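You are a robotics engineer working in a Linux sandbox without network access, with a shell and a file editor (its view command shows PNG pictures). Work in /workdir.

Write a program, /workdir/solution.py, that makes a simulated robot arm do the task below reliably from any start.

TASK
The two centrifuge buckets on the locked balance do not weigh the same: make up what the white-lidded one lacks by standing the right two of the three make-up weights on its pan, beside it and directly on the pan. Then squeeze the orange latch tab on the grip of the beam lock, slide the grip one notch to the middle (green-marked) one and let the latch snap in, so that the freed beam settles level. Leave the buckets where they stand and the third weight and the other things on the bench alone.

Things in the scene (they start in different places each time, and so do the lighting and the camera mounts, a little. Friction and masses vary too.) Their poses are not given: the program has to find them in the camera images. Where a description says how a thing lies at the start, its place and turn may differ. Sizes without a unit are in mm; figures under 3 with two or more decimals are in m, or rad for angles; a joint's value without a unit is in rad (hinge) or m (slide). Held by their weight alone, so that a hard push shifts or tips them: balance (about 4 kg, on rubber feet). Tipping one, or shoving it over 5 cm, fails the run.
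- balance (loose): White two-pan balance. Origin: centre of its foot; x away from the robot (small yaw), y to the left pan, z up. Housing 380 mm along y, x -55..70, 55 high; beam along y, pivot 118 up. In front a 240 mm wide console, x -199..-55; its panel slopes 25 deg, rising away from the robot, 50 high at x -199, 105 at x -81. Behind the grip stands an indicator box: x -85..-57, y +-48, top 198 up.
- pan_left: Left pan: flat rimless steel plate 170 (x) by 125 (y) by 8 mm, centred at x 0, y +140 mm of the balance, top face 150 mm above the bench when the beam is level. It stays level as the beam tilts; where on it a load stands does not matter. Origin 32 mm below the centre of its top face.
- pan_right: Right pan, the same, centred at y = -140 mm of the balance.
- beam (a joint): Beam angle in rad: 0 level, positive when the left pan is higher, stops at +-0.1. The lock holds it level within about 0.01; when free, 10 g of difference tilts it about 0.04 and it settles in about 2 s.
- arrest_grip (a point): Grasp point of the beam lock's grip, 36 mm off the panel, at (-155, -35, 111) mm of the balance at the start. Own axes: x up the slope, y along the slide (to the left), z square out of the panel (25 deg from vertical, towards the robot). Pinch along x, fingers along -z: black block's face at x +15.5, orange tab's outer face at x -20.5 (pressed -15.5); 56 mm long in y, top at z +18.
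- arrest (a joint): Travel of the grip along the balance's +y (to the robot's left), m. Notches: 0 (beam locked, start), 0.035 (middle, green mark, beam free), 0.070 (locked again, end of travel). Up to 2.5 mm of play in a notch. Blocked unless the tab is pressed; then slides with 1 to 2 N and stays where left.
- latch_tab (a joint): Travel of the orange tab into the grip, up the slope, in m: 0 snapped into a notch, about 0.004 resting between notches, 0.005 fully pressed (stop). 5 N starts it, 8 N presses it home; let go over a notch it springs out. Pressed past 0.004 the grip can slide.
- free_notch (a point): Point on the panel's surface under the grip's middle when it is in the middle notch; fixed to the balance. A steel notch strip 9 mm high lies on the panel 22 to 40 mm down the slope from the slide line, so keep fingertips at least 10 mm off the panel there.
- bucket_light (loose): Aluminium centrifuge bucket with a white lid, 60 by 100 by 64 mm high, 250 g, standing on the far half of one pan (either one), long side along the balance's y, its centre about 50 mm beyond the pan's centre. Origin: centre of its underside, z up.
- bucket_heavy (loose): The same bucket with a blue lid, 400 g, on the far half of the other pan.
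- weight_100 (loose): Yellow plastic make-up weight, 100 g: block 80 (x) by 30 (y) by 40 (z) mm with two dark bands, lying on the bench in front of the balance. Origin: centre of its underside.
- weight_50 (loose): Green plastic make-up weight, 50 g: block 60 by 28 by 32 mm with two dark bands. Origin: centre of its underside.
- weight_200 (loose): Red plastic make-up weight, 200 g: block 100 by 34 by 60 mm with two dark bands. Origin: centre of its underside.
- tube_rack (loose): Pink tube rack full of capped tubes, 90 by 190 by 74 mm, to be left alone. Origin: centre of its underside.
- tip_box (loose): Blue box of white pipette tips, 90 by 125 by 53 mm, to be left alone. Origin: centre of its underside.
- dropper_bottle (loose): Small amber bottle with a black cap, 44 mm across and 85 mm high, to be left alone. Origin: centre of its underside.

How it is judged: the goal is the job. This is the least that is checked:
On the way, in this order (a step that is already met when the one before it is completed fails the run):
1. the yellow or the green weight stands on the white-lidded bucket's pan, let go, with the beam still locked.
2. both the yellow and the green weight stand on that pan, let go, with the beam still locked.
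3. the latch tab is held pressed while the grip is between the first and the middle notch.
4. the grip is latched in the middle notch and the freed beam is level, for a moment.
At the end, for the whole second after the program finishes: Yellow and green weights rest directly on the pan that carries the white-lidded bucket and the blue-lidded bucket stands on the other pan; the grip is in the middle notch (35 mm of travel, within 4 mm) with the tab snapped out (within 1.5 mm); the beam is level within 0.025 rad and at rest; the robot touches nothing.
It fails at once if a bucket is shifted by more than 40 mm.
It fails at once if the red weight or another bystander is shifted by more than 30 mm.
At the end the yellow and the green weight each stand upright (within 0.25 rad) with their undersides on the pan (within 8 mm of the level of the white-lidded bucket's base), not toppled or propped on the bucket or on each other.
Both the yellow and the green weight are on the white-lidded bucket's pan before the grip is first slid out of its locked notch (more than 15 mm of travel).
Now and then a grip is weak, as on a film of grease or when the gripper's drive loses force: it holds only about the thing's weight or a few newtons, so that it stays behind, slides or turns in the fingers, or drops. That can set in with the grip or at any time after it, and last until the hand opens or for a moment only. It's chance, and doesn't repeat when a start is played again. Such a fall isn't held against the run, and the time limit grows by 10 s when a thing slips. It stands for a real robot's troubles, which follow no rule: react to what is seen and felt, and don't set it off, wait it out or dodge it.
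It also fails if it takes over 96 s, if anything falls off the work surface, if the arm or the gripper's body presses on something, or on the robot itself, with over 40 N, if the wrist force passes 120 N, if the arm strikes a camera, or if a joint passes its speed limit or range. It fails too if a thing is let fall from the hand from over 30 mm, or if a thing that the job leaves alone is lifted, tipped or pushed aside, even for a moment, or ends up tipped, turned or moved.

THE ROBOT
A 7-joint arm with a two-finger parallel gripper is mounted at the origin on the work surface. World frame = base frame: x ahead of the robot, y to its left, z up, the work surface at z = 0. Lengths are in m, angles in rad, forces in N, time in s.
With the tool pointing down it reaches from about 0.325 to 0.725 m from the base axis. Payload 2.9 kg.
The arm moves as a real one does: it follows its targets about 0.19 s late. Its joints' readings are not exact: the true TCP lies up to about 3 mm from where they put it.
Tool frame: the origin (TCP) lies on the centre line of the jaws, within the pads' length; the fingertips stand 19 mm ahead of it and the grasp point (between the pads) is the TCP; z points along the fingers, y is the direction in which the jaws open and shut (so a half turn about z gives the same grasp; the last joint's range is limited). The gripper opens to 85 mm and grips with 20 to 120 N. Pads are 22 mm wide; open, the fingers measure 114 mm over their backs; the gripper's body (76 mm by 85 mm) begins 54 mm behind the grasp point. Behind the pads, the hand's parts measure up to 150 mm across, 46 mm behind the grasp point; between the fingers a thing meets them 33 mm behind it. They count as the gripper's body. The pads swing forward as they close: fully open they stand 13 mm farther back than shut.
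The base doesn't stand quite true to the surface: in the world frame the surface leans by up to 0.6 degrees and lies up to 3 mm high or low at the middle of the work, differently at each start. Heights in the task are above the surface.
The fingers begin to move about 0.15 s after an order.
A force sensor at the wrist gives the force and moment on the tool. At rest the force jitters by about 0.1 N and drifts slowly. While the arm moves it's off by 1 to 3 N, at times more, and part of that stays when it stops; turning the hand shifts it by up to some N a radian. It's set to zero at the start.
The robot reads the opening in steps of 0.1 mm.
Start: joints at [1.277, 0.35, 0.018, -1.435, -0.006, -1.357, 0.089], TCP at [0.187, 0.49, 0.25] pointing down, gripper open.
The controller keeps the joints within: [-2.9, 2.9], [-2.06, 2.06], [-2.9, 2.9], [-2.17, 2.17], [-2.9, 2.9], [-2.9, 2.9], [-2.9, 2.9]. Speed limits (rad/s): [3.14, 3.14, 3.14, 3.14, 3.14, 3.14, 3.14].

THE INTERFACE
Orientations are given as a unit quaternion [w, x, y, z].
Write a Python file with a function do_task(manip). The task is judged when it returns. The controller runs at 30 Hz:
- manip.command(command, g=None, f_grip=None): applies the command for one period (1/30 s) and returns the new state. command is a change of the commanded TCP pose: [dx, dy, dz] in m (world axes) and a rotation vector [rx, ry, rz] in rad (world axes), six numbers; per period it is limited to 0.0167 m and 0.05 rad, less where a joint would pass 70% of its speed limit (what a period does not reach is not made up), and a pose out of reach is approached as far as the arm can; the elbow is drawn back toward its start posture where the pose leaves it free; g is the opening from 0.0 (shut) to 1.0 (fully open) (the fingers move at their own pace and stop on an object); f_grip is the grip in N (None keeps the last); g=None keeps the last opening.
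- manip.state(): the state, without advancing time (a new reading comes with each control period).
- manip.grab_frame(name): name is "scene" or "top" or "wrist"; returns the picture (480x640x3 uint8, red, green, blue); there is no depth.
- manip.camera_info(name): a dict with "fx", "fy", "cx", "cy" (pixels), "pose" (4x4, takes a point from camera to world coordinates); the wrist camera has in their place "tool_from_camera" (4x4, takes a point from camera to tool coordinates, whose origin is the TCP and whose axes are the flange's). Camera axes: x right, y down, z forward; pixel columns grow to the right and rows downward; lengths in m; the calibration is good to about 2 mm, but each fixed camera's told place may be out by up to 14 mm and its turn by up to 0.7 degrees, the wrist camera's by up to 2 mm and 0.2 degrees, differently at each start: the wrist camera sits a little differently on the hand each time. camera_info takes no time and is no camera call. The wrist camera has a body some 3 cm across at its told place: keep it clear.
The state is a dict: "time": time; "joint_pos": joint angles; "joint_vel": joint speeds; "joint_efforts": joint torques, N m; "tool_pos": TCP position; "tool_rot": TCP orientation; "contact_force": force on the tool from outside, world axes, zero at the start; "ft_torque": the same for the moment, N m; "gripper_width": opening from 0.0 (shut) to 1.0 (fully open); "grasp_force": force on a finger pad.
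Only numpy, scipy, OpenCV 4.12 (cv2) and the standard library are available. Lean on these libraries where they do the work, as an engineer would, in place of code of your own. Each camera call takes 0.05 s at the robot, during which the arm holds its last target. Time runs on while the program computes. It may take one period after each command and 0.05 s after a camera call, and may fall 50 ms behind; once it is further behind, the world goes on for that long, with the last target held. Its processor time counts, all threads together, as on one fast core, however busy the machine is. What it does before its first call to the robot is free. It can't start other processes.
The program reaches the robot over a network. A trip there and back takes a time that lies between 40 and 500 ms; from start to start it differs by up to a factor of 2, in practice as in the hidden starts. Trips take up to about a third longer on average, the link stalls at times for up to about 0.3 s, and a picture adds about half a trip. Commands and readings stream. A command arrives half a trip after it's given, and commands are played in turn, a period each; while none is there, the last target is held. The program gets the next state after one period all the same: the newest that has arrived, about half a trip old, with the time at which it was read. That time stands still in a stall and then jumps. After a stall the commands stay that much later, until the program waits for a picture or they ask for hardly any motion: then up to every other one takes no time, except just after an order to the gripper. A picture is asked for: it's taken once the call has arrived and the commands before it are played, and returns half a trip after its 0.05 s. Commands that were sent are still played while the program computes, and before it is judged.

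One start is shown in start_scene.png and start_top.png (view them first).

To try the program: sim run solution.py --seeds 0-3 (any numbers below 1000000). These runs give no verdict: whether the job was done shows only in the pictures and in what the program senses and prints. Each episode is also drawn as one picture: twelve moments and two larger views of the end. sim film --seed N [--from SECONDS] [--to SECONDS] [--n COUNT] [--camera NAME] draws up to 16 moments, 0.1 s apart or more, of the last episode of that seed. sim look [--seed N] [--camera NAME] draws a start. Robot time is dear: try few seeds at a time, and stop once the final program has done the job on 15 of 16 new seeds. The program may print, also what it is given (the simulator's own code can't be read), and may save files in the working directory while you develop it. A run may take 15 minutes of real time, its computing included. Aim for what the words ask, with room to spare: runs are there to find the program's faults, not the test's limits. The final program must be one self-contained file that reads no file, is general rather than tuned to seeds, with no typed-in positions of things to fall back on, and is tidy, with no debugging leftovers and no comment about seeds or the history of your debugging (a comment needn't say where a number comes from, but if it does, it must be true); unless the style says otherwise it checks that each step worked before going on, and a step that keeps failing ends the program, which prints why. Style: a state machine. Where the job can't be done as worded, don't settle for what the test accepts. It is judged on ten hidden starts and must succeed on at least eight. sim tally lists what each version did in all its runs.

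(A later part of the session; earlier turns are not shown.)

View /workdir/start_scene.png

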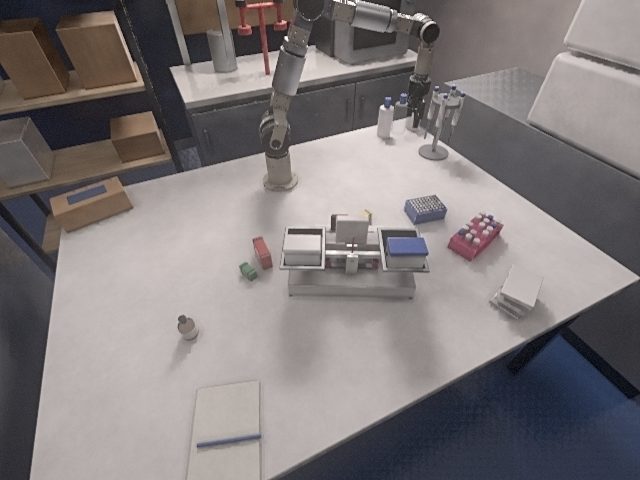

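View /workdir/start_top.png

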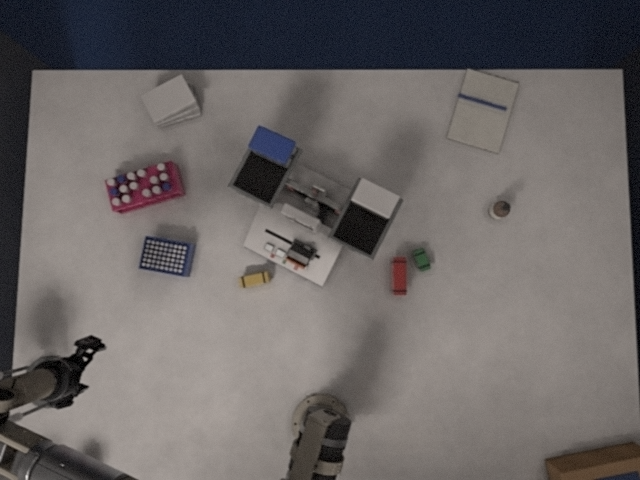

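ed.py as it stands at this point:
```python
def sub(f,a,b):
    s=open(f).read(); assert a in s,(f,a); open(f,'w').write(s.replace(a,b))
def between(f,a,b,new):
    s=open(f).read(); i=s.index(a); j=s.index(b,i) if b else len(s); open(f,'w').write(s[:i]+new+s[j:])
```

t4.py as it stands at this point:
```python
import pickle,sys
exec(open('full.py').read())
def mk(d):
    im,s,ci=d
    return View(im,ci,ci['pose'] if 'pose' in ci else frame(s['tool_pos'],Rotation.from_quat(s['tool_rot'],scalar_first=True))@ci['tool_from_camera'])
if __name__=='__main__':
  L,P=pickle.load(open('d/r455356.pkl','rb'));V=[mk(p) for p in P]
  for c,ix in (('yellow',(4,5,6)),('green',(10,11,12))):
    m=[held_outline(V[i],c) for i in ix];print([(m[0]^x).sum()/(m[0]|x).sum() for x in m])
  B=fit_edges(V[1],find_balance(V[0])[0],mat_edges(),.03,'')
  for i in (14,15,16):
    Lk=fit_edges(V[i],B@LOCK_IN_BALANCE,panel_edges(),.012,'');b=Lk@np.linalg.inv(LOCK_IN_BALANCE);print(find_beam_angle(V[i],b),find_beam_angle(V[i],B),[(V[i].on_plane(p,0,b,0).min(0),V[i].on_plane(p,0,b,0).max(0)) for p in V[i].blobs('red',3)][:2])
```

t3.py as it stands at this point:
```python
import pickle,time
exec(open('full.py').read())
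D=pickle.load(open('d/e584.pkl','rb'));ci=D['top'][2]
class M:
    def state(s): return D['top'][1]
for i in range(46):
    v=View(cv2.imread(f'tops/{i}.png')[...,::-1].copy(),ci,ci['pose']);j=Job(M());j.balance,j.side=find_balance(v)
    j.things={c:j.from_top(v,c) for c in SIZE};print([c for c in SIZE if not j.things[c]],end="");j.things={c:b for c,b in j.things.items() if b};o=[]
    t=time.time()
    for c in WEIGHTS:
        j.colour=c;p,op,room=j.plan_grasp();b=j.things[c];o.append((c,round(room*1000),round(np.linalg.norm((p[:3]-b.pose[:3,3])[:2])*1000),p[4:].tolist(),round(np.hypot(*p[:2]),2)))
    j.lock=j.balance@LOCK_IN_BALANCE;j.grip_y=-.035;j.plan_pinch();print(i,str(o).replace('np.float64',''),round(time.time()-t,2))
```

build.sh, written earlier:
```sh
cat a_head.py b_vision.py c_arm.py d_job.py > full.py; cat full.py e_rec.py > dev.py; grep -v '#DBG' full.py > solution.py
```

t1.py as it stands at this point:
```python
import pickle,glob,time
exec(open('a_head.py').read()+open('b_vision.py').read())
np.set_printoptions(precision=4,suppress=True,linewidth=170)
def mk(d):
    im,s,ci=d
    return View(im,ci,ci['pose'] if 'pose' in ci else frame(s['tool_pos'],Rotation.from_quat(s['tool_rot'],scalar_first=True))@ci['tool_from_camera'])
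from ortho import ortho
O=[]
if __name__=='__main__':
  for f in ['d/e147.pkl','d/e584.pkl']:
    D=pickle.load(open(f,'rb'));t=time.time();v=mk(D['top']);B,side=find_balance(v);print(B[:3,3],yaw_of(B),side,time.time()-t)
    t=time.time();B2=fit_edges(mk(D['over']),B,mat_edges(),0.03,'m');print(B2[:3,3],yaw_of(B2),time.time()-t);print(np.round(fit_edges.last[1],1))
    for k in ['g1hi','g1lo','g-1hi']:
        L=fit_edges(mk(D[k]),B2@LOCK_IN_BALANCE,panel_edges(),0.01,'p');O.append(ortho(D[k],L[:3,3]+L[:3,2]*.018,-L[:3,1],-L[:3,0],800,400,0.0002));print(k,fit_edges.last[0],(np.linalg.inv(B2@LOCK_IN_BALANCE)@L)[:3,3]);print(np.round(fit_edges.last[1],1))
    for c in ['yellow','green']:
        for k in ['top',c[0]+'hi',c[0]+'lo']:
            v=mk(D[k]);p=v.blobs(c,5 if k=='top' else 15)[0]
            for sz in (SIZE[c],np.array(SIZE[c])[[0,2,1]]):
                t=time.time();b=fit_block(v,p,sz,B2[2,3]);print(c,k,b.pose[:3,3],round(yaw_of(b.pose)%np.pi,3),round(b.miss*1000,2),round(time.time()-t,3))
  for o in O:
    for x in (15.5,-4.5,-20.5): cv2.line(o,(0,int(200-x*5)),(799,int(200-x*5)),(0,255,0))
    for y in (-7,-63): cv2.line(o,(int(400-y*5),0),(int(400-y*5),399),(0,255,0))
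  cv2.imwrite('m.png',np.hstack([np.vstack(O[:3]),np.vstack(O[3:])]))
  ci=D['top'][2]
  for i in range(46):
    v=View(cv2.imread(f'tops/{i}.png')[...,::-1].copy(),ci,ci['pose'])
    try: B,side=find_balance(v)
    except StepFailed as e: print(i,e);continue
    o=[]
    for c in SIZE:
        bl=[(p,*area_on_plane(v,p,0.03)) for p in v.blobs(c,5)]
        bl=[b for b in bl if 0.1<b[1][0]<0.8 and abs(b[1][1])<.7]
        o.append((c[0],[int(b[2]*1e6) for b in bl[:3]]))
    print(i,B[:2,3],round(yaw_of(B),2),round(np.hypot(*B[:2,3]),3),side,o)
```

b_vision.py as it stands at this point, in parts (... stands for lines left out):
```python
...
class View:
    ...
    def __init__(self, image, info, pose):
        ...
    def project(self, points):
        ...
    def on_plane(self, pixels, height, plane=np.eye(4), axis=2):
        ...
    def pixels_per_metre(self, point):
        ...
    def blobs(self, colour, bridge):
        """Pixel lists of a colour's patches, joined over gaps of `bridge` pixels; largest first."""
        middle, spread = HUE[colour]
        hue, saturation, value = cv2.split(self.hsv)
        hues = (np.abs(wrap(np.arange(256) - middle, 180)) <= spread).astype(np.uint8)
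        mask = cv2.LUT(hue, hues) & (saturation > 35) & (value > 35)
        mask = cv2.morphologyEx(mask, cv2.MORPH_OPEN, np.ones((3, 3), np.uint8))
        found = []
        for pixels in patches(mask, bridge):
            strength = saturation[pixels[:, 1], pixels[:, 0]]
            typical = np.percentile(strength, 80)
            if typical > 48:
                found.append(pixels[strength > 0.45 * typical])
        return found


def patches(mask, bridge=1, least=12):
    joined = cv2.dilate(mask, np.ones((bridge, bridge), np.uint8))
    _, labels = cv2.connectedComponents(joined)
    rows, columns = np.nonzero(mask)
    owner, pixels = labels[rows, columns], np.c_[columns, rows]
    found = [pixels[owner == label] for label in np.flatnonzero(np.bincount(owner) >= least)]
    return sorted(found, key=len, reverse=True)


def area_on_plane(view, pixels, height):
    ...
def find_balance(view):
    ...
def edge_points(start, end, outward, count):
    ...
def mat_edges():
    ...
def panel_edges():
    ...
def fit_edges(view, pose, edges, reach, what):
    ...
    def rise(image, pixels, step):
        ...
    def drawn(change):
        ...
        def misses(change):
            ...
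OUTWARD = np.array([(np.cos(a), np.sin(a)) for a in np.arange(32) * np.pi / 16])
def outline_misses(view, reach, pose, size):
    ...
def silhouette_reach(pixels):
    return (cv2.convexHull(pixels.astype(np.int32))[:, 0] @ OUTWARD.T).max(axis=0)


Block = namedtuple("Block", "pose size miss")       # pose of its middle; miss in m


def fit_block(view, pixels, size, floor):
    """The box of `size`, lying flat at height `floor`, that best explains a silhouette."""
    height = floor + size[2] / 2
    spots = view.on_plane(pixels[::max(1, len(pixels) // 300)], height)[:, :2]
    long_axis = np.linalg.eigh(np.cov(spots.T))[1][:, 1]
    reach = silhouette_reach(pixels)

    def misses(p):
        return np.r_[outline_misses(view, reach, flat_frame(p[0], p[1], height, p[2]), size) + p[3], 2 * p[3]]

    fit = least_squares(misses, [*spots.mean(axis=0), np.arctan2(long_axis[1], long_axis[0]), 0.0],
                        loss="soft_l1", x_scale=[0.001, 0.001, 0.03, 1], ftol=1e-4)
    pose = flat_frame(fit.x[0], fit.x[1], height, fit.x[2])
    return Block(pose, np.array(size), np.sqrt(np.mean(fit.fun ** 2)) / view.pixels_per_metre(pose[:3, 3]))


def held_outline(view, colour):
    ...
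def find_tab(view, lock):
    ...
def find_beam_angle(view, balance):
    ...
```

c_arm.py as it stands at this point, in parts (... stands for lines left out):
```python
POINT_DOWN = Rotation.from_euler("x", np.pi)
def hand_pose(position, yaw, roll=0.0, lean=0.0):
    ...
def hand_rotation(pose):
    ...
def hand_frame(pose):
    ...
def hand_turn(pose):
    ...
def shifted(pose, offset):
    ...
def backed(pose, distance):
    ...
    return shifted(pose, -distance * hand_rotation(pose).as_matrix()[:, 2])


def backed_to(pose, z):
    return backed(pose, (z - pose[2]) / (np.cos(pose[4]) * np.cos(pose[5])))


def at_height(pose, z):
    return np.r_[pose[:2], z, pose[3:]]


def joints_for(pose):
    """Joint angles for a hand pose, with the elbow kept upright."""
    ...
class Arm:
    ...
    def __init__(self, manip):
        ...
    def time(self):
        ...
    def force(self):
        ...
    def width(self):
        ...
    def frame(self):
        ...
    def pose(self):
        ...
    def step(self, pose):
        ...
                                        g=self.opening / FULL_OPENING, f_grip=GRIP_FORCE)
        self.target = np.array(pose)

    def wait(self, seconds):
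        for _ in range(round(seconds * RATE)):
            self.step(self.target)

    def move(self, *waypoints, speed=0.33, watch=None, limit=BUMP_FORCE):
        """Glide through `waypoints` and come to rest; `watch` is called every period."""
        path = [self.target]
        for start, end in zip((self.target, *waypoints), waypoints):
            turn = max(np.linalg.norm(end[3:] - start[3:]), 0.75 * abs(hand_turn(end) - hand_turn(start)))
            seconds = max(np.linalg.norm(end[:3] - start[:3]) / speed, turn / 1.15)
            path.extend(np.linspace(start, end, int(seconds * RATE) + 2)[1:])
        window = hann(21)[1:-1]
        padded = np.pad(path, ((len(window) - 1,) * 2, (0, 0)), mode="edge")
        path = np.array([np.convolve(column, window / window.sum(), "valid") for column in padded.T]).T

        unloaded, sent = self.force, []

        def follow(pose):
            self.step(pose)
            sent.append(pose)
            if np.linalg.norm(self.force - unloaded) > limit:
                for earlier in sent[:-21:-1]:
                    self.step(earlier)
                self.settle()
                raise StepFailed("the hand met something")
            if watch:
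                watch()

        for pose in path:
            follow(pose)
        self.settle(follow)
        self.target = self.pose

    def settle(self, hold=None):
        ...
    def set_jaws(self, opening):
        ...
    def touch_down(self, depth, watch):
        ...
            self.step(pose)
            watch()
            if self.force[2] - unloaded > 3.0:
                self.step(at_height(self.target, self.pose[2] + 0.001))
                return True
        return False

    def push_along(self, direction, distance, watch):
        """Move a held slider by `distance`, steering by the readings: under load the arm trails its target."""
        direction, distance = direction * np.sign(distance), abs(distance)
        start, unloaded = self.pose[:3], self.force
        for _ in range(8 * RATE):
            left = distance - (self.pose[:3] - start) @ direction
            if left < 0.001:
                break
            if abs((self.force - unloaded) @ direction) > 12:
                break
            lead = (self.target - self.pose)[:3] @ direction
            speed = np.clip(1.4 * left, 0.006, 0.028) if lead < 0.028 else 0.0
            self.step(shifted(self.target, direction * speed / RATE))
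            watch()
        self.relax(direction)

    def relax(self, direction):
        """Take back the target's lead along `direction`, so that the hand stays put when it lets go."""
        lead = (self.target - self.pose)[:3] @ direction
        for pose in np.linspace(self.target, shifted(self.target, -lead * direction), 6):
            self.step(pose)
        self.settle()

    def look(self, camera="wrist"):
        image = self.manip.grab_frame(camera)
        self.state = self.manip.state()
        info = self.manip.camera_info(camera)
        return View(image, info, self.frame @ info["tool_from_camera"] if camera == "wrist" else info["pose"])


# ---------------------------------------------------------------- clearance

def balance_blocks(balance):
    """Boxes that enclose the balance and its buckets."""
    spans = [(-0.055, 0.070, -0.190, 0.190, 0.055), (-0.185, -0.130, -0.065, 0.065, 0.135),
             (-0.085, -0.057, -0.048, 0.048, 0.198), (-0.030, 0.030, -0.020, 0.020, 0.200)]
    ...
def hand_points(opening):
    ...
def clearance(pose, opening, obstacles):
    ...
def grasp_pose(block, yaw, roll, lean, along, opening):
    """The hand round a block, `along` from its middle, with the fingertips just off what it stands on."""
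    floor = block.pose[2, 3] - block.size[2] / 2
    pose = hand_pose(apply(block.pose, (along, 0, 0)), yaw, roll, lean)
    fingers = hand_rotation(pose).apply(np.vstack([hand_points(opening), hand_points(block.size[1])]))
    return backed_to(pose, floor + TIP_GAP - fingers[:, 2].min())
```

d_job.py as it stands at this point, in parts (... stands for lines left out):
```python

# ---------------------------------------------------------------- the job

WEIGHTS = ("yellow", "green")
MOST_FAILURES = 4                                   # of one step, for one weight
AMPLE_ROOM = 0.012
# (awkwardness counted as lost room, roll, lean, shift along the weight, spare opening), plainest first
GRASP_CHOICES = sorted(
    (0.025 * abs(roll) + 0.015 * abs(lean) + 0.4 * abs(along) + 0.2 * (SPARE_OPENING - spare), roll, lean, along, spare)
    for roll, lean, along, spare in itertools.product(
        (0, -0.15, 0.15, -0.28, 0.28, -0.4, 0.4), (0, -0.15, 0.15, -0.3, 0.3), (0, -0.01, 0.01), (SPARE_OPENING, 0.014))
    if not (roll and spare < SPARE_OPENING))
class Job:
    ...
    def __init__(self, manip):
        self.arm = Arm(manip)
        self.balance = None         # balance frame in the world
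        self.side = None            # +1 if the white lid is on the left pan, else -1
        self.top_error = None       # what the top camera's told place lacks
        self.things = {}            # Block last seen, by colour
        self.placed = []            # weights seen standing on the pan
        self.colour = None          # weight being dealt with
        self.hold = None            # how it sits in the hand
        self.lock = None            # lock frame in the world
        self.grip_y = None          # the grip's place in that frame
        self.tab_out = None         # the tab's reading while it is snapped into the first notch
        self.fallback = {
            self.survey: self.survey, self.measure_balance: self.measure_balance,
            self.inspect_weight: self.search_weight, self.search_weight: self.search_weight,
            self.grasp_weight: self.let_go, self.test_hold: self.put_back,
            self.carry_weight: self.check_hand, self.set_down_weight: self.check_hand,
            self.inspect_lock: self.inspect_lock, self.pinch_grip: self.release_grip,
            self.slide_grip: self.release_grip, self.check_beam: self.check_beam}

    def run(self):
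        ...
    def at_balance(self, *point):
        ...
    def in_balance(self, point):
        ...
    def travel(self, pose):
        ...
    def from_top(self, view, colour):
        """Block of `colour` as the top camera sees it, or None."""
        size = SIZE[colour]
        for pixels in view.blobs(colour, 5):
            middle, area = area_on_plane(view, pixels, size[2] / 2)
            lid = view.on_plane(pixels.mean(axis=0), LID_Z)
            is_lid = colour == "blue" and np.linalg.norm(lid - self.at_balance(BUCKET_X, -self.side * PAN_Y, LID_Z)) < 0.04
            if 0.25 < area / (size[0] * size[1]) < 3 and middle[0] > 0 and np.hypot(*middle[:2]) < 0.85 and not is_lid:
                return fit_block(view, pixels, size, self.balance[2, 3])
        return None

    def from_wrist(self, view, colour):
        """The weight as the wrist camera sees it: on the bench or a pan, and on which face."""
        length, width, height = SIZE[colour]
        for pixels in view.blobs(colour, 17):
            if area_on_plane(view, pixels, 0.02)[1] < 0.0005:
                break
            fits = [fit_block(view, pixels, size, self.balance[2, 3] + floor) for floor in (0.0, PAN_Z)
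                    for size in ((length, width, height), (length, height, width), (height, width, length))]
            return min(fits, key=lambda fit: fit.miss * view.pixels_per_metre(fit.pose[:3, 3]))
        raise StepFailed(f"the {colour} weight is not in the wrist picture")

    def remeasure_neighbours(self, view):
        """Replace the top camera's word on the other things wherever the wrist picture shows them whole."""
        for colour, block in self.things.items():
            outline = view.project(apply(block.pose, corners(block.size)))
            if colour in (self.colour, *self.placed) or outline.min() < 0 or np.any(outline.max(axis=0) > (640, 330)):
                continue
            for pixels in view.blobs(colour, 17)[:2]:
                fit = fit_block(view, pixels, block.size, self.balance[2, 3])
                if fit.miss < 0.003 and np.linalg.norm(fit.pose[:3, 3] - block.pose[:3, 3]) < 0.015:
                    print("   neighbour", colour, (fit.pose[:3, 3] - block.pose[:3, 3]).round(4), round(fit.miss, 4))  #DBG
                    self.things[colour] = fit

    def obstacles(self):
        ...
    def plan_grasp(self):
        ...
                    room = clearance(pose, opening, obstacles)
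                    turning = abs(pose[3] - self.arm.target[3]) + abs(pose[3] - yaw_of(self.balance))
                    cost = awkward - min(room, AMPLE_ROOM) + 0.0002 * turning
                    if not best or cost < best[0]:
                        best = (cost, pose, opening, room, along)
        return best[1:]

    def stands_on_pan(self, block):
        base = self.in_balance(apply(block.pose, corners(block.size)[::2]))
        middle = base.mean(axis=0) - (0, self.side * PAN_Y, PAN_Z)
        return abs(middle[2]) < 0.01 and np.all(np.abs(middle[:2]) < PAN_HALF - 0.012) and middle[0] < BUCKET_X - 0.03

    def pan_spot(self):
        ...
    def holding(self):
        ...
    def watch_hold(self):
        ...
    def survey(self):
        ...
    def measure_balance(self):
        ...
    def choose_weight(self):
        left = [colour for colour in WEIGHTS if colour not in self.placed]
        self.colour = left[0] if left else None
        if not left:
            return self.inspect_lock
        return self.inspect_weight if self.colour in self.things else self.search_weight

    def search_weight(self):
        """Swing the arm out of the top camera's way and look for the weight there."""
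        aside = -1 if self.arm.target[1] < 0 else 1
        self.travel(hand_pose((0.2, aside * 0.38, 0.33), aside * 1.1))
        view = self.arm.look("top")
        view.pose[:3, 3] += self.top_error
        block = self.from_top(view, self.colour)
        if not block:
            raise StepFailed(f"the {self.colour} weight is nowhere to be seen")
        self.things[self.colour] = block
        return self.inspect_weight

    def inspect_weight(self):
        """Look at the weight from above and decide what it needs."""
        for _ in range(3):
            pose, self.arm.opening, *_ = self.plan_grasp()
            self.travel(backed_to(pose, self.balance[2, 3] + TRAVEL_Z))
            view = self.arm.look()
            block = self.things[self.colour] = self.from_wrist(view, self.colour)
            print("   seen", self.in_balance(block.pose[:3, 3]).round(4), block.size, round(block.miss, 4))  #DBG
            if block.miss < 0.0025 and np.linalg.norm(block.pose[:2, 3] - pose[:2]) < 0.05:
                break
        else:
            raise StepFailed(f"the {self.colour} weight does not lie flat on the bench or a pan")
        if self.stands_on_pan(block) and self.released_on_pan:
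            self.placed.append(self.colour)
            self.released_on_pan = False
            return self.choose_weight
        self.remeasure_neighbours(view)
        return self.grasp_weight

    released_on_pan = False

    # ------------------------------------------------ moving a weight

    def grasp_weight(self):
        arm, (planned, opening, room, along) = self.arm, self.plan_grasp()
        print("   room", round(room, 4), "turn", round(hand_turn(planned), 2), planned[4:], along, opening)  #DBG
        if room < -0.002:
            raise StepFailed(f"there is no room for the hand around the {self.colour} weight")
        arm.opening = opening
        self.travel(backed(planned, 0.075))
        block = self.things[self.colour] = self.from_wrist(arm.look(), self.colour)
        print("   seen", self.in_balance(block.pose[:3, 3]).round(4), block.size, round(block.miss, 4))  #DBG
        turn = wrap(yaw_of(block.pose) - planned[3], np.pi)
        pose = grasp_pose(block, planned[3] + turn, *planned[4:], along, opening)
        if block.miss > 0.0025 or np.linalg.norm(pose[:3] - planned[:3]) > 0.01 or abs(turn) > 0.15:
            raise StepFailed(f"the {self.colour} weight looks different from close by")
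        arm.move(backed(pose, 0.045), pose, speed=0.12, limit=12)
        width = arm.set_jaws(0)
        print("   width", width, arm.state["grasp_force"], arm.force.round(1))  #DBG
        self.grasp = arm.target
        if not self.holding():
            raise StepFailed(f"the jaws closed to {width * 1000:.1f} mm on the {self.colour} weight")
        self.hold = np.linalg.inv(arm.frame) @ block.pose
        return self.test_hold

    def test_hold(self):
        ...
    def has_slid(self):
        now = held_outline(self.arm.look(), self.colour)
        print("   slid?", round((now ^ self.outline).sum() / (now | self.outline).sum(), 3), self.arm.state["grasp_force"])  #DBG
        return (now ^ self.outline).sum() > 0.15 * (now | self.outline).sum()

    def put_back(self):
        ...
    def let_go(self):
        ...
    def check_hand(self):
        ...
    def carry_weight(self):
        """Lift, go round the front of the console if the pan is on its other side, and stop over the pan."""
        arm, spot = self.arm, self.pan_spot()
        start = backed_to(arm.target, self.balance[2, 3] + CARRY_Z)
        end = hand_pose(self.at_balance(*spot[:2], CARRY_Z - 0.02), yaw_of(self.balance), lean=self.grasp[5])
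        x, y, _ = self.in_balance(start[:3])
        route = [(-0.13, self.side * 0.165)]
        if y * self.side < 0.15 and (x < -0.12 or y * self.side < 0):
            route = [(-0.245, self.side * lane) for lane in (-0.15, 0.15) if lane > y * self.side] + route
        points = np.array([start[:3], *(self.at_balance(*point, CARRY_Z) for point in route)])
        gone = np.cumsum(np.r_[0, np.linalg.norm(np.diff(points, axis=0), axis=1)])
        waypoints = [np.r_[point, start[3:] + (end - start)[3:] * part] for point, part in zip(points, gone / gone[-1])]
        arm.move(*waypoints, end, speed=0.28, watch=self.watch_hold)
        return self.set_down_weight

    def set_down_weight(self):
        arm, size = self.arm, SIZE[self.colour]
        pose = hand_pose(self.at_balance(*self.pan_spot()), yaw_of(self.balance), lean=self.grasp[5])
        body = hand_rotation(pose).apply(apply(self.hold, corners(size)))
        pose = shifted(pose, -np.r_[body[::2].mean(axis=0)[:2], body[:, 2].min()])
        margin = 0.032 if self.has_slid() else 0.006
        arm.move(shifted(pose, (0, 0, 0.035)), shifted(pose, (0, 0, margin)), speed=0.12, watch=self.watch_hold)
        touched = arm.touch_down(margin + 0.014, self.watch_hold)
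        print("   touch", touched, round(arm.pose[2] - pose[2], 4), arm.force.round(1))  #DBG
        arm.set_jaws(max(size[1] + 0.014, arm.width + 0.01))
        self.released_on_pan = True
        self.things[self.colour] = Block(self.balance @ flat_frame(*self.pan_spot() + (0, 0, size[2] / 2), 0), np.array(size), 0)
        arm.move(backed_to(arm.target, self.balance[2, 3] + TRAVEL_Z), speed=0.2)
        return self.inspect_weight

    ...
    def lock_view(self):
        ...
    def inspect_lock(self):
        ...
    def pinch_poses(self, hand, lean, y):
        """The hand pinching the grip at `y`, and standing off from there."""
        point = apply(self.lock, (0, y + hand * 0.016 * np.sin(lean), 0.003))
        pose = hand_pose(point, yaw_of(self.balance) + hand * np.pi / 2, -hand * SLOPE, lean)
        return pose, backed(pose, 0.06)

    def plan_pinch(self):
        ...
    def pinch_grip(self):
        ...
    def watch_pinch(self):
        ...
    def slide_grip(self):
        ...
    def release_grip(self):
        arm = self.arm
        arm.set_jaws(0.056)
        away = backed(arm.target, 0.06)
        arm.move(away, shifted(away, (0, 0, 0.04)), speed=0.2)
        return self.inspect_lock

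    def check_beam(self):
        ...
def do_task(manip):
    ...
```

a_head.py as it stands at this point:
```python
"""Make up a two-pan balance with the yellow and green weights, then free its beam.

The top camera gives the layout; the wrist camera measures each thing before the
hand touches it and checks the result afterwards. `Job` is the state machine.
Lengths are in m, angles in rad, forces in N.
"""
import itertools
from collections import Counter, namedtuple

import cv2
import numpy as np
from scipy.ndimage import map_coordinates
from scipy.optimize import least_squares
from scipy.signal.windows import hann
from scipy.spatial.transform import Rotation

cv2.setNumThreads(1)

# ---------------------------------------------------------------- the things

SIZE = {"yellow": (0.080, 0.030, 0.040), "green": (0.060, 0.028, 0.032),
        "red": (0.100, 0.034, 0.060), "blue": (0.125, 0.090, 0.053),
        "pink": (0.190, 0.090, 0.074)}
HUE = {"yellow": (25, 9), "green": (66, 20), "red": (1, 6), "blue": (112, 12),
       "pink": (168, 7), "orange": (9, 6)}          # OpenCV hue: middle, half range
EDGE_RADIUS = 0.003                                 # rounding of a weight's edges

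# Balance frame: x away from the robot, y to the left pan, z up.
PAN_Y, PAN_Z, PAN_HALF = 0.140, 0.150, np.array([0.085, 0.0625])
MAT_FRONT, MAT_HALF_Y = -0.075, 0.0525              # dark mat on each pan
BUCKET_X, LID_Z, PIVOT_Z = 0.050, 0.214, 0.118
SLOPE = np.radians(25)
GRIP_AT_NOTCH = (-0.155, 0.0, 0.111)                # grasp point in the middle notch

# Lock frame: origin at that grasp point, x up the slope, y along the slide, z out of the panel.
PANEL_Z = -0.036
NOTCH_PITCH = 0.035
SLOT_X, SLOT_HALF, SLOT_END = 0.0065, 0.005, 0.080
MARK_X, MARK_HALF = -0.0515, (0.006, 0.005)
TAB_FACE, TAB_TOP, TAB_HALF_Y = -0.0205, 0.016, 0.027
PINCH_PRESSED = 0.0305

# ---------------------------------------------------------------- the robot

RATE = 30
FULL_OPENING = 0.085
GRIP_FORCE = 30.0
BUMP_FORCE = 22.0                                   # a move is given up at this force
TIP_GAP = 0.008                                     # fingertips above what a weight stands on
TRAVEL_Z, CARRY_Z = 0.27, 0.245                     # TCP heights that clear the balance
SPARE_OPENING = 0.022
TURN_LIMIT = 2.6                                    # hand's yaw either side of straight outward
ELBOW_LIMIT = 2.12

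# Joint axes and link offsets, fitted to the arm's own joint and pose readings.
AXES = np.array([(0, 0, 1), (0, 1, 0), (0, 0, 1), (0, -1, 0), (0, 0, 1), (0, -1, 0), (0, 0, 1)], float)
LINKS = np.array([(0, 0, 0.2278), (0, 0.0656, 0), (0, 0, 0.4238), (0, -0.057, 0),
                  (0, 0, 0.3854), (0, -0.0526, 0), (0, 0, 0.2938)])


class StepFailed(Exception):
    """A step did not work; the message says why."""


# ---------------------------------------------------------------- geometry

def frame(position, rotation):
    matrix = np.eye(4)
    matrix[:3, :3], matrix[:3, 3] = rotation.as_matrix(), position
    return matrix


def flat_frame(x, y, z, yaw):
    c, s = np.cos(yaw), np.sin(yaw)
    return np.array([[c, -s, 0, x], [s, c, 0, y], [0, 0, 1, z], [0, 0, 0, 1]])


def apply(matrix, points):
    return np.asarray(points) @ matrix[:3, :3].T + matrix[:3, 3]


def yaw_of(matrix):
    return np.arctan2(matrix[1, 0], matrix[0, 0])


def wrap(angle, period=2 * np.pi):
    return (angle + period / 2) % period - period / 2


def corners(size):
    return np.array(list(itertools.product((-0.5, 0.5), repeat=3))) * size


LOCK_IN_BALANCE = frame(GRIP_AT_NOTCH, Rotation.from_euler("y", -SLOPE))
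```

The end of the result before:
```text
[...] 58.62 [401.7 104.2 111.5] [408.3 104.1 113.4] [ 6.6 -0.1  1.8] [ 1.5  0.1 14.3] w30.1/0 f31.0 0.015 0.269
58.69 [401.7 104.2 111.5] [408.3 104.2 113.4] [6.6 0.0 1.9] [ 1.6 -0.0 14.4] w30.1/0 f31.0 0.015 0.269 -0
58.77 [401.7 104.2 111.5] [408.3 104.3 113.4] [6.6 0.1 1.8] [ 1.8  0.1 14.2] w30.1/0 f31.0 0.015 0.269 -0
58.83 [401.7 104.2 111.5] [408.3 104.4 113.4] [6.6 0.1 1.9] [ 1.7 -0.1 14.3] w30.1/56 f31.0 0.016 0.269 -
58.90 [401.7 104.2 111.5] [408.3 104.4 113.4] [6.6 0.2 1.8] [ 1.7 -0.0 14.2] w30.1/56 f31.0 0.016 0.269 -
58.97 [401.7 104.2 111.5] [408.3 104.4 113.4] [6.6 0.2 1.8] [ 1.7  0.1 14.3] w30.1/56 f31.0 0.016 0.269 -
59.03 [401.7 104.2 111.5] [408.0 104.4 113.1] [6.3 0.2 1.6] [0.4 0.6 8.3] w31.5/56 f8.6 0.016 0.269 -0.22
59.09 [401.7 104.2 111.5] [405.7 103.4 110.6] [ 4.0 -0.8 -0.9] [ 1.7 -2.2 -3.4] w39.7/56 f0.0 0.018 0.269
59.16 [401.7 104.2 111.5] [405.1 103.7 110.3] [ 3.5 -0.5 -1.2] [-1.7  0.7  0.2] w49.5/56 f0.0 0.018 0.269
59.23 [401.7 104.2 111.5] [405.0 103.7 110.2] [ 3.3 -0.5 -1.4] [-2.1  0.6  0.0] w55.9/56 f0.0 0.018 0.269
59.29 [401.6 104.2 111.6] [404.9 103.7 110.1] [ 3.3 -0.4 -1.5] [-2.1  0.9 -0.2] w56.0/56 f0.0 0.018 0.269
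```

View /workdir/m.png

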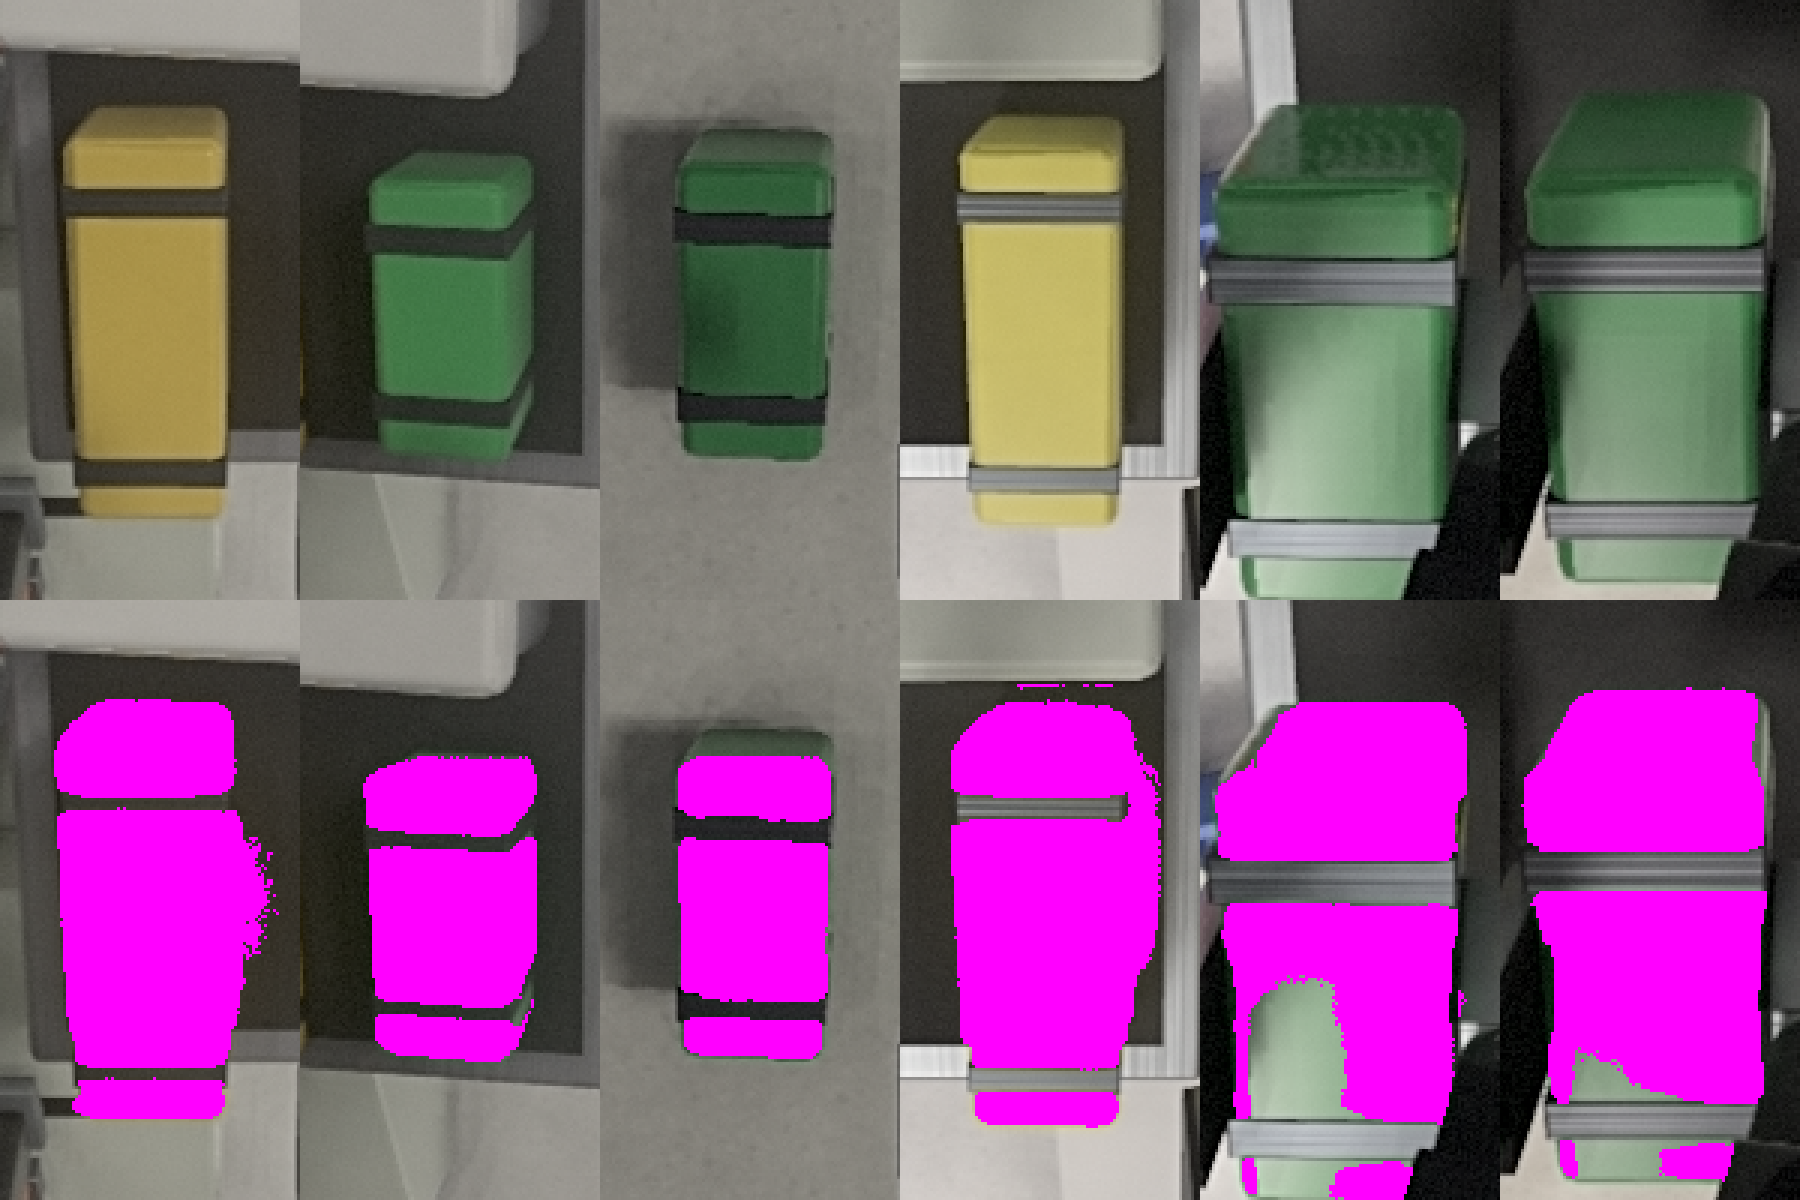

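```bash
cd /workdir; python3 - <<'E'
from ed import *
between('b_vision.py','        mask = cv2.LUT','def patches','''        mask = cv2.LUT(hue, hues) & (saturation > 28) & (value > 35)
        mask = cv2.morphologyEx(mask, cv2.MORPH_OPEN, np.ones((3, 3), np.uint8))
        found = []
        for pixels in patches(mask, bridge):
            strength, brightness = self.hsv[pixels[:, 1], pixels[:, 0], 1:].astype(float).T
            chroma = strength * brightness
            if np.percentile(strength, 80) > 48:
                found.append(pixels[chroma > 0.33 * np.percentile(chroma, 80)])
        return sorted(found, key=len, reverse=True)


''')
between('c_arm.py','    def push_along','    def look','''    def push_along(self, direction, distance, watch):
        """Move a held slider by `distance`. Under load the joints stick, so the end is steered by the readings."""
        mark = self.pose[:3] @ direction + distance
        goal = shifted(self.target, (mark - self.target[:3] @ direction) * direction)
        unloaded = self.force

        def guard():
            watch()
            if abs((self.force - unloaded) @ direction) > 12:
                raise StepFailed("the slider is blocked")

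        def left():
            return mark - self.pose[:3] @ direction

        self.glide(goal, speed=0.04, watch=guard)
        for _ in range(3):
            if abs(left()) < 0.0009:
                return
            sense, seen = np.sign(left()), []
            while abs((self.target - goal)[:3] @ direction) < 0.025:
                seen.append(sense * left())
                coasting = 1.5 * (seen[-7:][0] - seen[-1])
                if seen[-1] < coasting + 0.0003:
                    break
                self.step(shifted(self.target, sense * direction * 0.007 / RATE))
                guard()
            for pose in np.linspace(self.target, goal, 4):
                self.step(pose)
            self.settle()

''')
sub('c_arm.py','''    def move(self, *waypoints, speed=0.33, watch=None, limit=BUMP_FORCE):
        """Glide''','''    def move(self, *waypoints, **how):
        """Glide, then take the pose read as the target, so that the controller's offsets do not add up."""
        self.glide(*waypoints, **how)
        self.target = self.pose

    def glide(self, *waypoints, speed=0.33, watch=None, limit=BUMP_FORCE):
        """Go''')
sub('c_arm.py','''        self.settle(follow)
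        self.target = self.pose
''','''        self.settle(follow)
''')
sub('d_job.py','''        arm.set_jaws(0.056)
''','''        arm.step(arm.pose)
        arm.set_jaws(0.056)
''')
sub('d_job.py','(0, y + hand * 0.016','(0.002, y + hand * 0.016')
sub('a_head.py','GRIP_FORCE = 30.0','GRIP_FORCE = 25.0')
E
sh build.sh; cat > t7.py <<'E'
from t4 import *
import glob
np.set_printoptions(precision=2,suppress=True,linewidth=200)
for f in glob.glob('d/r?????.pkl'):
    L,P=pickle.load(open(f,'rb'));q=np.array([l[0]['joint_pos'] for l in L]);w=np.abs([l[0]['joint_vel'] for l in L]);t=np.array([l[0]['time'] for l in L])
    print(f,'vmax',w.max(0),t[w.max(1).argmax()],'q4',q[:,3].min().round(3),t[q[:,3].argmin()],'q7',np.abs(q[:,6]).max().round(2))
    V=[mk(p) for p in P];B=fit_edges(V[1],find_balance(V[0])[0],mat_edges(),.03,'')
    for p,v in zip(P[2:],V[2:]):
        if p[1]['grasp_force']>1: continue
        for c in ('yellow','green'):
            b=v.blobs(c,17)
            if not b or len(b[0])<1000 or np.linalg.norm(b[0].mean(0)-(300,240))>70: continue
            l,w_,h=SIZE[c];print('   %.1f'%p[1]['time'],c,np.array([fit_block(v,b[0],s,B[2,3]+fl).miss*1e3 for fl in (0,.15) for s in ((l,w_,h),(l,h,w_),(h,w_,l))]))
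    for c in ('yellow','green'):
        H=[held_outline(v,c) for p,v in zip(P,V) if p[1]['grasp_force']>1];H=[h for h in H if h.sum()>6000]
        print('   held',c,np.array([(H[0]^x).sum()/(H[0]|x).sum() for x in H]))
E
python3 t7.py; python3 t3.py | grep -c yellow
```

```text
d/r89789.pkl vmax [0.78 0.53 0.33 0.73 0.18 0.62 1.38] 5.1083 q4 -1.906 36.5 q7 0.86
   6.6 yellow [0.64 1.97 4.82 6.88 6.62 3.09]
   8.7 yellow [    0.47     2.21     3.4     13.47    12.71 -3711.22]
   21.4 yellow [10.38 11.18 13.64  0.31  2.14  3.76]
   23.9 green [0.59 0.81 3.52 5.14 5.04 2.61]
   26.0 green [ 0.76  0.74  2.33  9.62  9.46 10.74]
   31.2 green [0.59 0.79 3.43 5.17 5.08 2.54]
   33.2 green [ 0.65  0.79  2.4   9.51  9.47 10.97]
   38.4 green [0.66 0.82 3.33 5.22 5.11 2.53]
   40.5 green [ 0.72  0.73  2.38  9.59  9.46 10.96]
   45.8 green [0.57 0.86 3.51 5.18 5.09 2.57]
   47.9 green [ 0.66  0.75  2.38  9.63  9.46 10.96]
   held yellow [0.   0.01 0.04]
   held green []
d/r76742.pkl vmax [0.72 0.57 0.39 0.67 0.55 0.63 1.36] 48.6083 q4 -2.132 59.8 q7 1.42
   7.0 yellow [0.55 1.93 4.91 6.81 6.53 3.12]
   9.2 yellow [    0.53     2.09     3.29    13.43    12.67 -2262.67]
   24.3 yellow [10.23 10.97 13.67  0.35  2.03  3.87]
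   27.8 green [0.46 0.86 3.73 5.1  5.03 2.65]
   30.0 green [ 0.62  0.79  2.42  9.63  9.53 11.44]
   46.9 green [7.33 7.46 9.94 0.51 0.77 2.76]
   held yellow [0.   0.01 0.04 1.  ]
   held green [0.   0.34 1.   1.   1.  ]
d/r73328.pkl vmax [0.87 0.68 0.45 0.76 1.02 0.82 1.44] 48.15 q4 -2.031 50.9417 q7 0.95
   7.2 yellow [0.6  1.47 7.97 6.97 6.66 6.9 ]
   9.5 yellow [   0.35    1.51    7.33   13.2    12.25 -710.99]
   25.0 yellow [10.09 10.95 13.32  0.48  2.15  3.57]
   27.0 green [0.67 0.86 3.38 5.18 5.11 2.56]
   29.8 green [0.42 0.79 3.7  9.99 9.32 8.9 ]
   44.0 green [7.43 7.55 9.98 0.43 0.87 2.82]
   held yellow [0.   0.02 0.07 1.  ]
   held green [0.   0.01 0.08]
d/r36872.pkl vmax [1.58 0.81 0.72 0.77 0.96 0.9  1.38] 15.9167 q4 -2.161 9.7333 q7 1.86
   7.0 yellow [0.47 1.55 7.57 6.51 6.3  5.96]
   9.4 yellow [ 0.37  1.9   6.09 13.17 12.   73.27]
   23.6 yellow [10.27 11.07 13.46  0.34  2.12  3.63]
   25.9 green [0.59 0.86 3.5  5.15 5.06 2.56]
   27.9 green [ 0.77  1.05  2.47  9.62  9.53 11.21]
   41.7 green [ 7.74  7.97 10.22  0.22  0.92  2.92]
   held yellow [0.   0.02 0.06 1.  ]
   held green [0.   0.02 0.08]
d/r54784.pkl vmax [2.35 1.31 1.35 0.78 1.35 0.86 1.83] 15.5333 q4 -2.131 10.125 q7 2.25
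   6.3 yellow [0.51 2.03 5.7  6.94 6.54 5.03]
   8.5 yellow [ 0.47  1.87  6.17 13.22 12.08 74.18]
   24.6 yellow [10.47 11.25 13.67  0.36  2.03  3.7 ]
   27.3 green [0.51 0.85 3.54 5.15 5.04 2.6 ]
   29.5 green [ 0.3   0.91  2.68  9.6   9.49 11.57]
   43.7 green [ 7.77  7.89 11.06  0.56  0.73  3.86]
   held yellow [0.   0.02 0.06 1.  ]
   held green [0.   0.01 0.08]
d/r78963.pkl vmax [0.69 0.53 0.37 0.59 0.56 0.66 1.25] 59.0 q4 -2.096 53.9667 q7 1.35
   6.2 yellow [0.57 1.94 7.14 6.6  6.42 4.66]
   8.2 yellow [    0.38     2.13     4.9     13.5     12.68 -5151.55]
   23.7 yellow [10.13 10.86 13.44  0.44  2.01  3.73]
   25.9 green [0.85 1.26 5.38 5.02 5.02 4.11]
   28.1 green [0.42 0.96 3.23 9.34 8.97 9.85]
   41.1 green [ 7.67  7.84 10.21  0.32  0.78  2.84]
   held yellow [0.   0.01 0.06 1.  ]
   held green [0.   0.02 0.05]
41
Traceback (most recent call last):
  File "/workdir/t3.py", line 11, in <module>
    j.colour=c;p,op,room,_=j.plan_grasp();b=j.things[c];o.append((c,round(room*1000),round(np.linalg.norm((p[:3]-b.pose[:3,3])[:2])*1000),p[4:].tolist(),round(np.hypot(*p[:2]),2)))
                           ~~~~~~~~~~~~^^
  File "<string>", line 671, in plan_grasp
KeyError: 'green'
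```

```bash
cd /workdir; python3 - <<'E'
from ed import *
sub('b_vision.py','np.percentile(strength, 80) > 48','np.percentile(strength, 80) > 40')
sub('c_arm.py','''            turn = max(np.linalg.norm(end[3:] - start[3:]), 0.75 * abs(hand_turn(end) - hand_turn(start)))
            seconds = max(np.linalg.norm(end[:3] - start[:3]) / speed, turn / 1.15)
''','''            swing = wrap(wrist_bearing(end) - wrist_bearing(start))
            seconds = max(np.linalg.norm(end[:3] - start[:3]) / speed, np.linalg.norm(end[3:] - start[3:]) / 1.3,
                          abs(swing) / 0.85, abs(end[3] - start[3] - swing) / 1.5)
''')
sub('c_arm.py','def at_height','''def wrist_bearing(pose):
    x, y = backed(pose, LINKS[-1, 2])[:2]
    return np.arctan2(y, x)


def at_height''')
between('d_job.py','    def from_wrist','    def remeasure','''    def from_wrist(self, view, colour, known=None):
        """The weight in a wrist picture: on the bench or a pan and on which face, unless that is `known`."""
        blobs = view.blobs(colour, 17)
        if not blobs or area_on_plane(view, blobs[0], 0.02)[1] < 0.0005:
            raise StepFailed(f"the {colour} weight is not in the wrist picture")
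        if known:
            return fit_block(view, blobs[0], known.size, floor_of(known))
        length, width, height = upright = SIZE[colour]
        fits = [fit_block(view, blobs[0], size, self.balance[2, 3] + floor) for floor in (0.0, PAN_Z)
                for size in (upright, (length, height, width), (height, width, length))]
        return min(fits, key=lambda fit: fit.miss + (0 if is_upright(fit, colour) else 0.0005))

''')
sub('b_vision.py','def fit_block','''def floor_of(block):
    return block.pose[2, 3] - block.size[2] / 2


def is_upright(block, colour):
    return np.allclose(block.size, SIZE[colour])


def fit_block''')
sub('c_arm.py','''    floor = block.pose[2, 3] - block.size[2] / 2
''','')
sub('c_arm.py','floor + TIP_GAP','floor_of(block) + TIP_GAP')
sub('d_job.py','self.from_wrist(arm.look(), self.colour)','self.from_wrist(arm.look(), self.colour, self.things[self.colour])')
sub('d_job.py','> 0.15 * (now','> 0.12 * (now')
sub('d_job.py','''        arm.move(*waypoints, end,''','''        for waypoint in waypoints[1:]:
            waypoint[4] = 0.0
        arm.move(*waypoints, end,''')
between('d_job.py','    def search_weight','    # ------------------------------------------------ moving a weight','''    def search_weight(self):
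        """Swing the arm out of the top camera's way and look for the weight with both cameras."""
        aside = -1 if self.arm.target[1] < 0 else 1
        for bearing in (aside * 0.9, -aside * 0.7):
            self.travel(hand_pose((0.45 * np.cos(bearing), 0.45 * np.sin(bearing), 0.36), bearing))
            view = self.arm.look("top")
            view.pose[:3, 3] += self.top_error
            block = self.sighting(view, self.colour) or self.sighting(self.arm.look(), self.colour)
            if block:
                self.things[self.colour] = block
                return self.inspect_weight
        raise StepFailed(f"the {self.colour} weight is nowhere to be seen")

    def inspect_weight(self):
        """Look at the weight from above."""
        for _ in range(3):
            pose, self.arm.opening, *_ = self.plan_grasp()
            self.travel(backed_to(pose, self.balance[2, 3] + TRAVEL_Z))
            view = self.arm.look()
            block = self.things[self.colour] = self.from_wrist(view, self.colour)
            print("   seen", self.in_balance(block.pose[:3, 3]).round(4), block.size, round(block.miss, 4))  #DBG
            if block.miss < FIT_LIMIT and np.linalg.norm(block.pose[:2, 3] - pose[:2]) < 0.09:
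                break
        else:
            raise StepFailed(f"the {self.colour} weight does not lie flat on the bench or a pan")
        self.remeasure_neighbours(view)
        return self.grasp_weight if is_upright(block, self.colour) else self.stand_weight_up

    def stand_weight_up(self):
        raise StepFailed("toppled")

    def check_weight(self):
        """See that the weight just let go stands upright on the pan."""
        block = self.things[self.colour] = self.from_wrist(self.arm.look(), self.colour)
        print("   seen", self.in_balance(block.pose[:3, 3]).round(4), block.size, round(block.miss, 4))  #DBG
        if not (block.miss < FIT_LIMIT and is_upright(block, self.colour) and self.on_pan(block)):
            raise StepFailed(f"the {self.colour} weight does not stand upright on the pan")
        self.placed.append(self.colour)
        return self.choose_weight

''')
s=open('d_job.py').read().replace('from_top','sighting').replace('stands_on_pan','on_pan').replace('> 0.0025 or','> FIT_LIMIT or').replace("        self.released_on_pan = True\n","").replace('''speed=0.2)
        return self.inspect_weight''','''speed=0.2)
        return self.check_weight''').replace('AMPLE_ROOM = ','FIT_LIMIT = 0.0025                                  # worst misfit of a weight\'s outline that is believed\nAMPLE_ROOM = ').replace('self.inspect_lock: self.inspect_lock,','self.check_weight: self.inspect_weight, self.inspect_lock: self.inspect_lock,\n           ').replace('as the top camera sees it','as seen from afar')
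open('d_job.py','w').write(s)
sub('t3.py','from_top','sighting')
E
sh build.sh; python3 t3.py | paste - - | sed 's/np.float64//g' | cut -c1-12,45-200 | tail -22
cat > f_inject.py <<'E'

_watch=Job.watch_hold; _carry=Job.carry_weight; _seen={}
def carry_weight(self):
    _seen.setdefault(self.colour,self.arm.time); return _carry(self)
def watch_hold(self):
    t=_seen.get(self.colour)
    if t and self.arm.time>t+DELAY[self.colour]:
        _seen[self.colour]=None; m=self.arm.manip; c=m.command; n=[5]; w=self.arm.state['gripper_width']; print('   INJECT',self.in_balance(self.arm.pose[:3]))
        def cmd(a,g=None,f_grip=None):
            n[0]-=1; return c(a,g=w+0.03 if n[0]>0 else g,f_grip=f_grip)
        m.command=cmd
    _watch(self)
Job.watch_hold=watch_hold; Job.carry_weight=carry_weight
E
(cat dev.py f_inject.py; echo 'DELAY=dict(yellow=1.5,green=1.8)') > inj.py; sim run inj.py --seeds 34
```

```text
[]   pinch (24 [('yellow', 11, 0, [0.0, 0.0], (0.43)), ('green', 25, 0, [0.0, 0.0], (0.47))] 0.28
[]   pinch ()	25 [('yellow', 16, 0, [0.0, 0.0], (0.51)), ('green', 15, 0, [0.0, 0.0], (0.49))] 0.21
[]   pinch (	26 [('yellow', 21, 0, [0.0, 0.0], (0.59)), ('green', 23, 0, [0.0, 0.0], (0.56))] 0.15
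[]   pinch ()	27 [('yellow', 36, 0, [0.0, 0.0], (0.6)), ('green', 12, 2, [0.0, -0.15], (0.47))] 0.22
[]   pinch (5)	28 [('yellow', 50, 0, [0.0, 0.0], (0.46)), ('green', 50, 0, [0.0, 0.0], (0.44))] 0.21
[]   pinch (	29 [('yellow', 42, 0, [0.0, 0.0], (0.56)), ('green', 11, 0, [0.0, 0.0], (0.58))] 0.29
['blue']   p 0.2)	30 [('yellow', 41, 0, [0.0, 0.0], (0.56)), ('green', 50, 0, [0.0, 0.0], (0.55))] 0.16
[]   pinch (31 [('yellow', 50, 0, [0.0, 0.0], (0.38)), ('green', 14, 2, [0.15, 0.0], (0.51))] 0.26
[]   pinch (	32 [('yellow', 32, 0, [0.0, 0.0], (0.54)), ('green', 28, 0, [0.0, 0.0], (0.54))] 0.14
[]   pinch ()	33 [('yellow', 14, 0, [0.0, 0.0], (0.53)), ('green', 35, 0, [0.0, 0.0], (0.46))] 0.14
[]   pinch (	34 [('yellow', 15, 1, [0.15, 0.0], (0.53)), ('green', 19, 5, [-0.28, 0.0], (0.49))] 0.4
[]   pinch (	35 [('yellow', 18, 0, [0.0, 0.0], (0.47)), ('green', 42, 0, [0.0, 0.0], (0.48))] 0.14
[]   pinch (	36 [('yellow', 50, 0, [0.0, 0.0], (0.45)), ('green', 12, 0, [0.0, 0.0], (0.61))] 0.28
[]   pinch ()	37 [('yellow', 50, 0, [0.0, 0.0], (0.41)), ('green', 27, 0, [0.0, 0.0], (0.46))] 0.14
[]   pinch ()	38 [('yellow', 44, 0, [0.0, 0.0], (0.58)), ('green', 37, 0, [0.0, 0.0], (0.47))] 0.23
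[]   pinch (9 [('yellow', 50, 0, [0.0, 0.0], (0.68)), ('green', 50, 0, [0.0, 0.0], (0.51))] 0.27
['pink']   p0.62)	40 [('yellow', 50, 0, [0.0, 0.0], (0.59)), ('green', 49, 0, [0.0, 0.0], (0.52))] 0.4
[]   pinch (	41 [('yellow', 21, 0, [0.0, 0.0], (0.56)), ('green', 50, 0, [0.0, 0.0], (0.64))] 0.18
[]   pinch (	42 [('yellow', 41, 0, [0.0, 0.0], (0.49)), ('green', 21, 0, [0.0, 0.0], (0.46))] 0.15
[]   pinch (	43 [('yellow', 14, 1, [-0.15, 0.0], (0.54)), ('green', 50, 0, [0.0, 0.0], (0.54))] 0.17
[]   pinch ()	44 [('yellow', 17, 0, [0.0, 0.0], (0.6)), ('green', 46, 0, [0.0, 0.0], (0.51))] 0.04
[]   pinch (	45 [('yellow', 20, 0, [0.0, 0.0], (0.57)), ('green', 36, 0, [0.0, 0.0], (0.48))] 0.15
seed 34: ran (29.52 s, 0.19 s of it while the program computed)
  peaks (forces smoothed over 0.04 s; joint_speed as a share of its limit): {'wrist_N': 7.18, 'joint_speed': 0.45}
  printed:
      0.0 s  survey 
      0.1 s  measure_balance 
      3.8 s  choose_weight 
      3.8 s  inspect_weight yellow
       seen [-0.2173  0.2876  0.02  ] [0.08 0.03 0.04] 0.0006
       neighbour blue [0.0069 0.0033 0.    ] 0.0007
      6.2 s  grasp_weight yellow
       room 0.0141 turn -1.29 [0.15 0.  ] 0 0.052
       seen [-0.2181  0.2888  0.02  ] [0.08 0.03 0.04] 0.0004
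       width 0.03247218969555035 25.350143596879207 [0.6 0.8 6. ]
     10.9 s  test_hold yellow
       slid? 0.009 23.58062466199044
     12.5 s  carry_weight yellow
       INJECT [-0.23801486  0.19981741  0.24729943]
     14.5 s  carry_weight failed: the yellow weight slipped out of the hand
     14.5 s  check_hand yellow
     14.5 s  let_go yellow
     15.2 s  inspect_weight yellow
       seen [-0.2496  0.0648  0.02  ] [0.08 0.03 0.04] 0.0011
     19.1 s  grasp_weight yellow
       room 0.0113 turn 0.14 [ 0.   -0.15] 0 0.052
       seen [-0.251  0.069  0.02 ] [0.08 0.03 0.04] 0.0019
       width 0.03981264637002342 25.516516869538464 [0.9 0.3 5.1]
     25.3 s  grasp_weight failed: the jaws closed to 39.8 mm on the yellow weight
     25.3 s  let_go yellow
     25.7 s  inspect_weight yellow
       seen [-0.2513  0.0677  0.015 ] [0.08 0.04 0.03] 0.0003
     28.2 s  stand_weight_up yellow
     28.2 s  stand_weight_up failed: toppled
    Job NOT done: toppled.
    saved 78963
seed 34 drawn, picture: /workdir/pics/film_14_34.png
1 run
```

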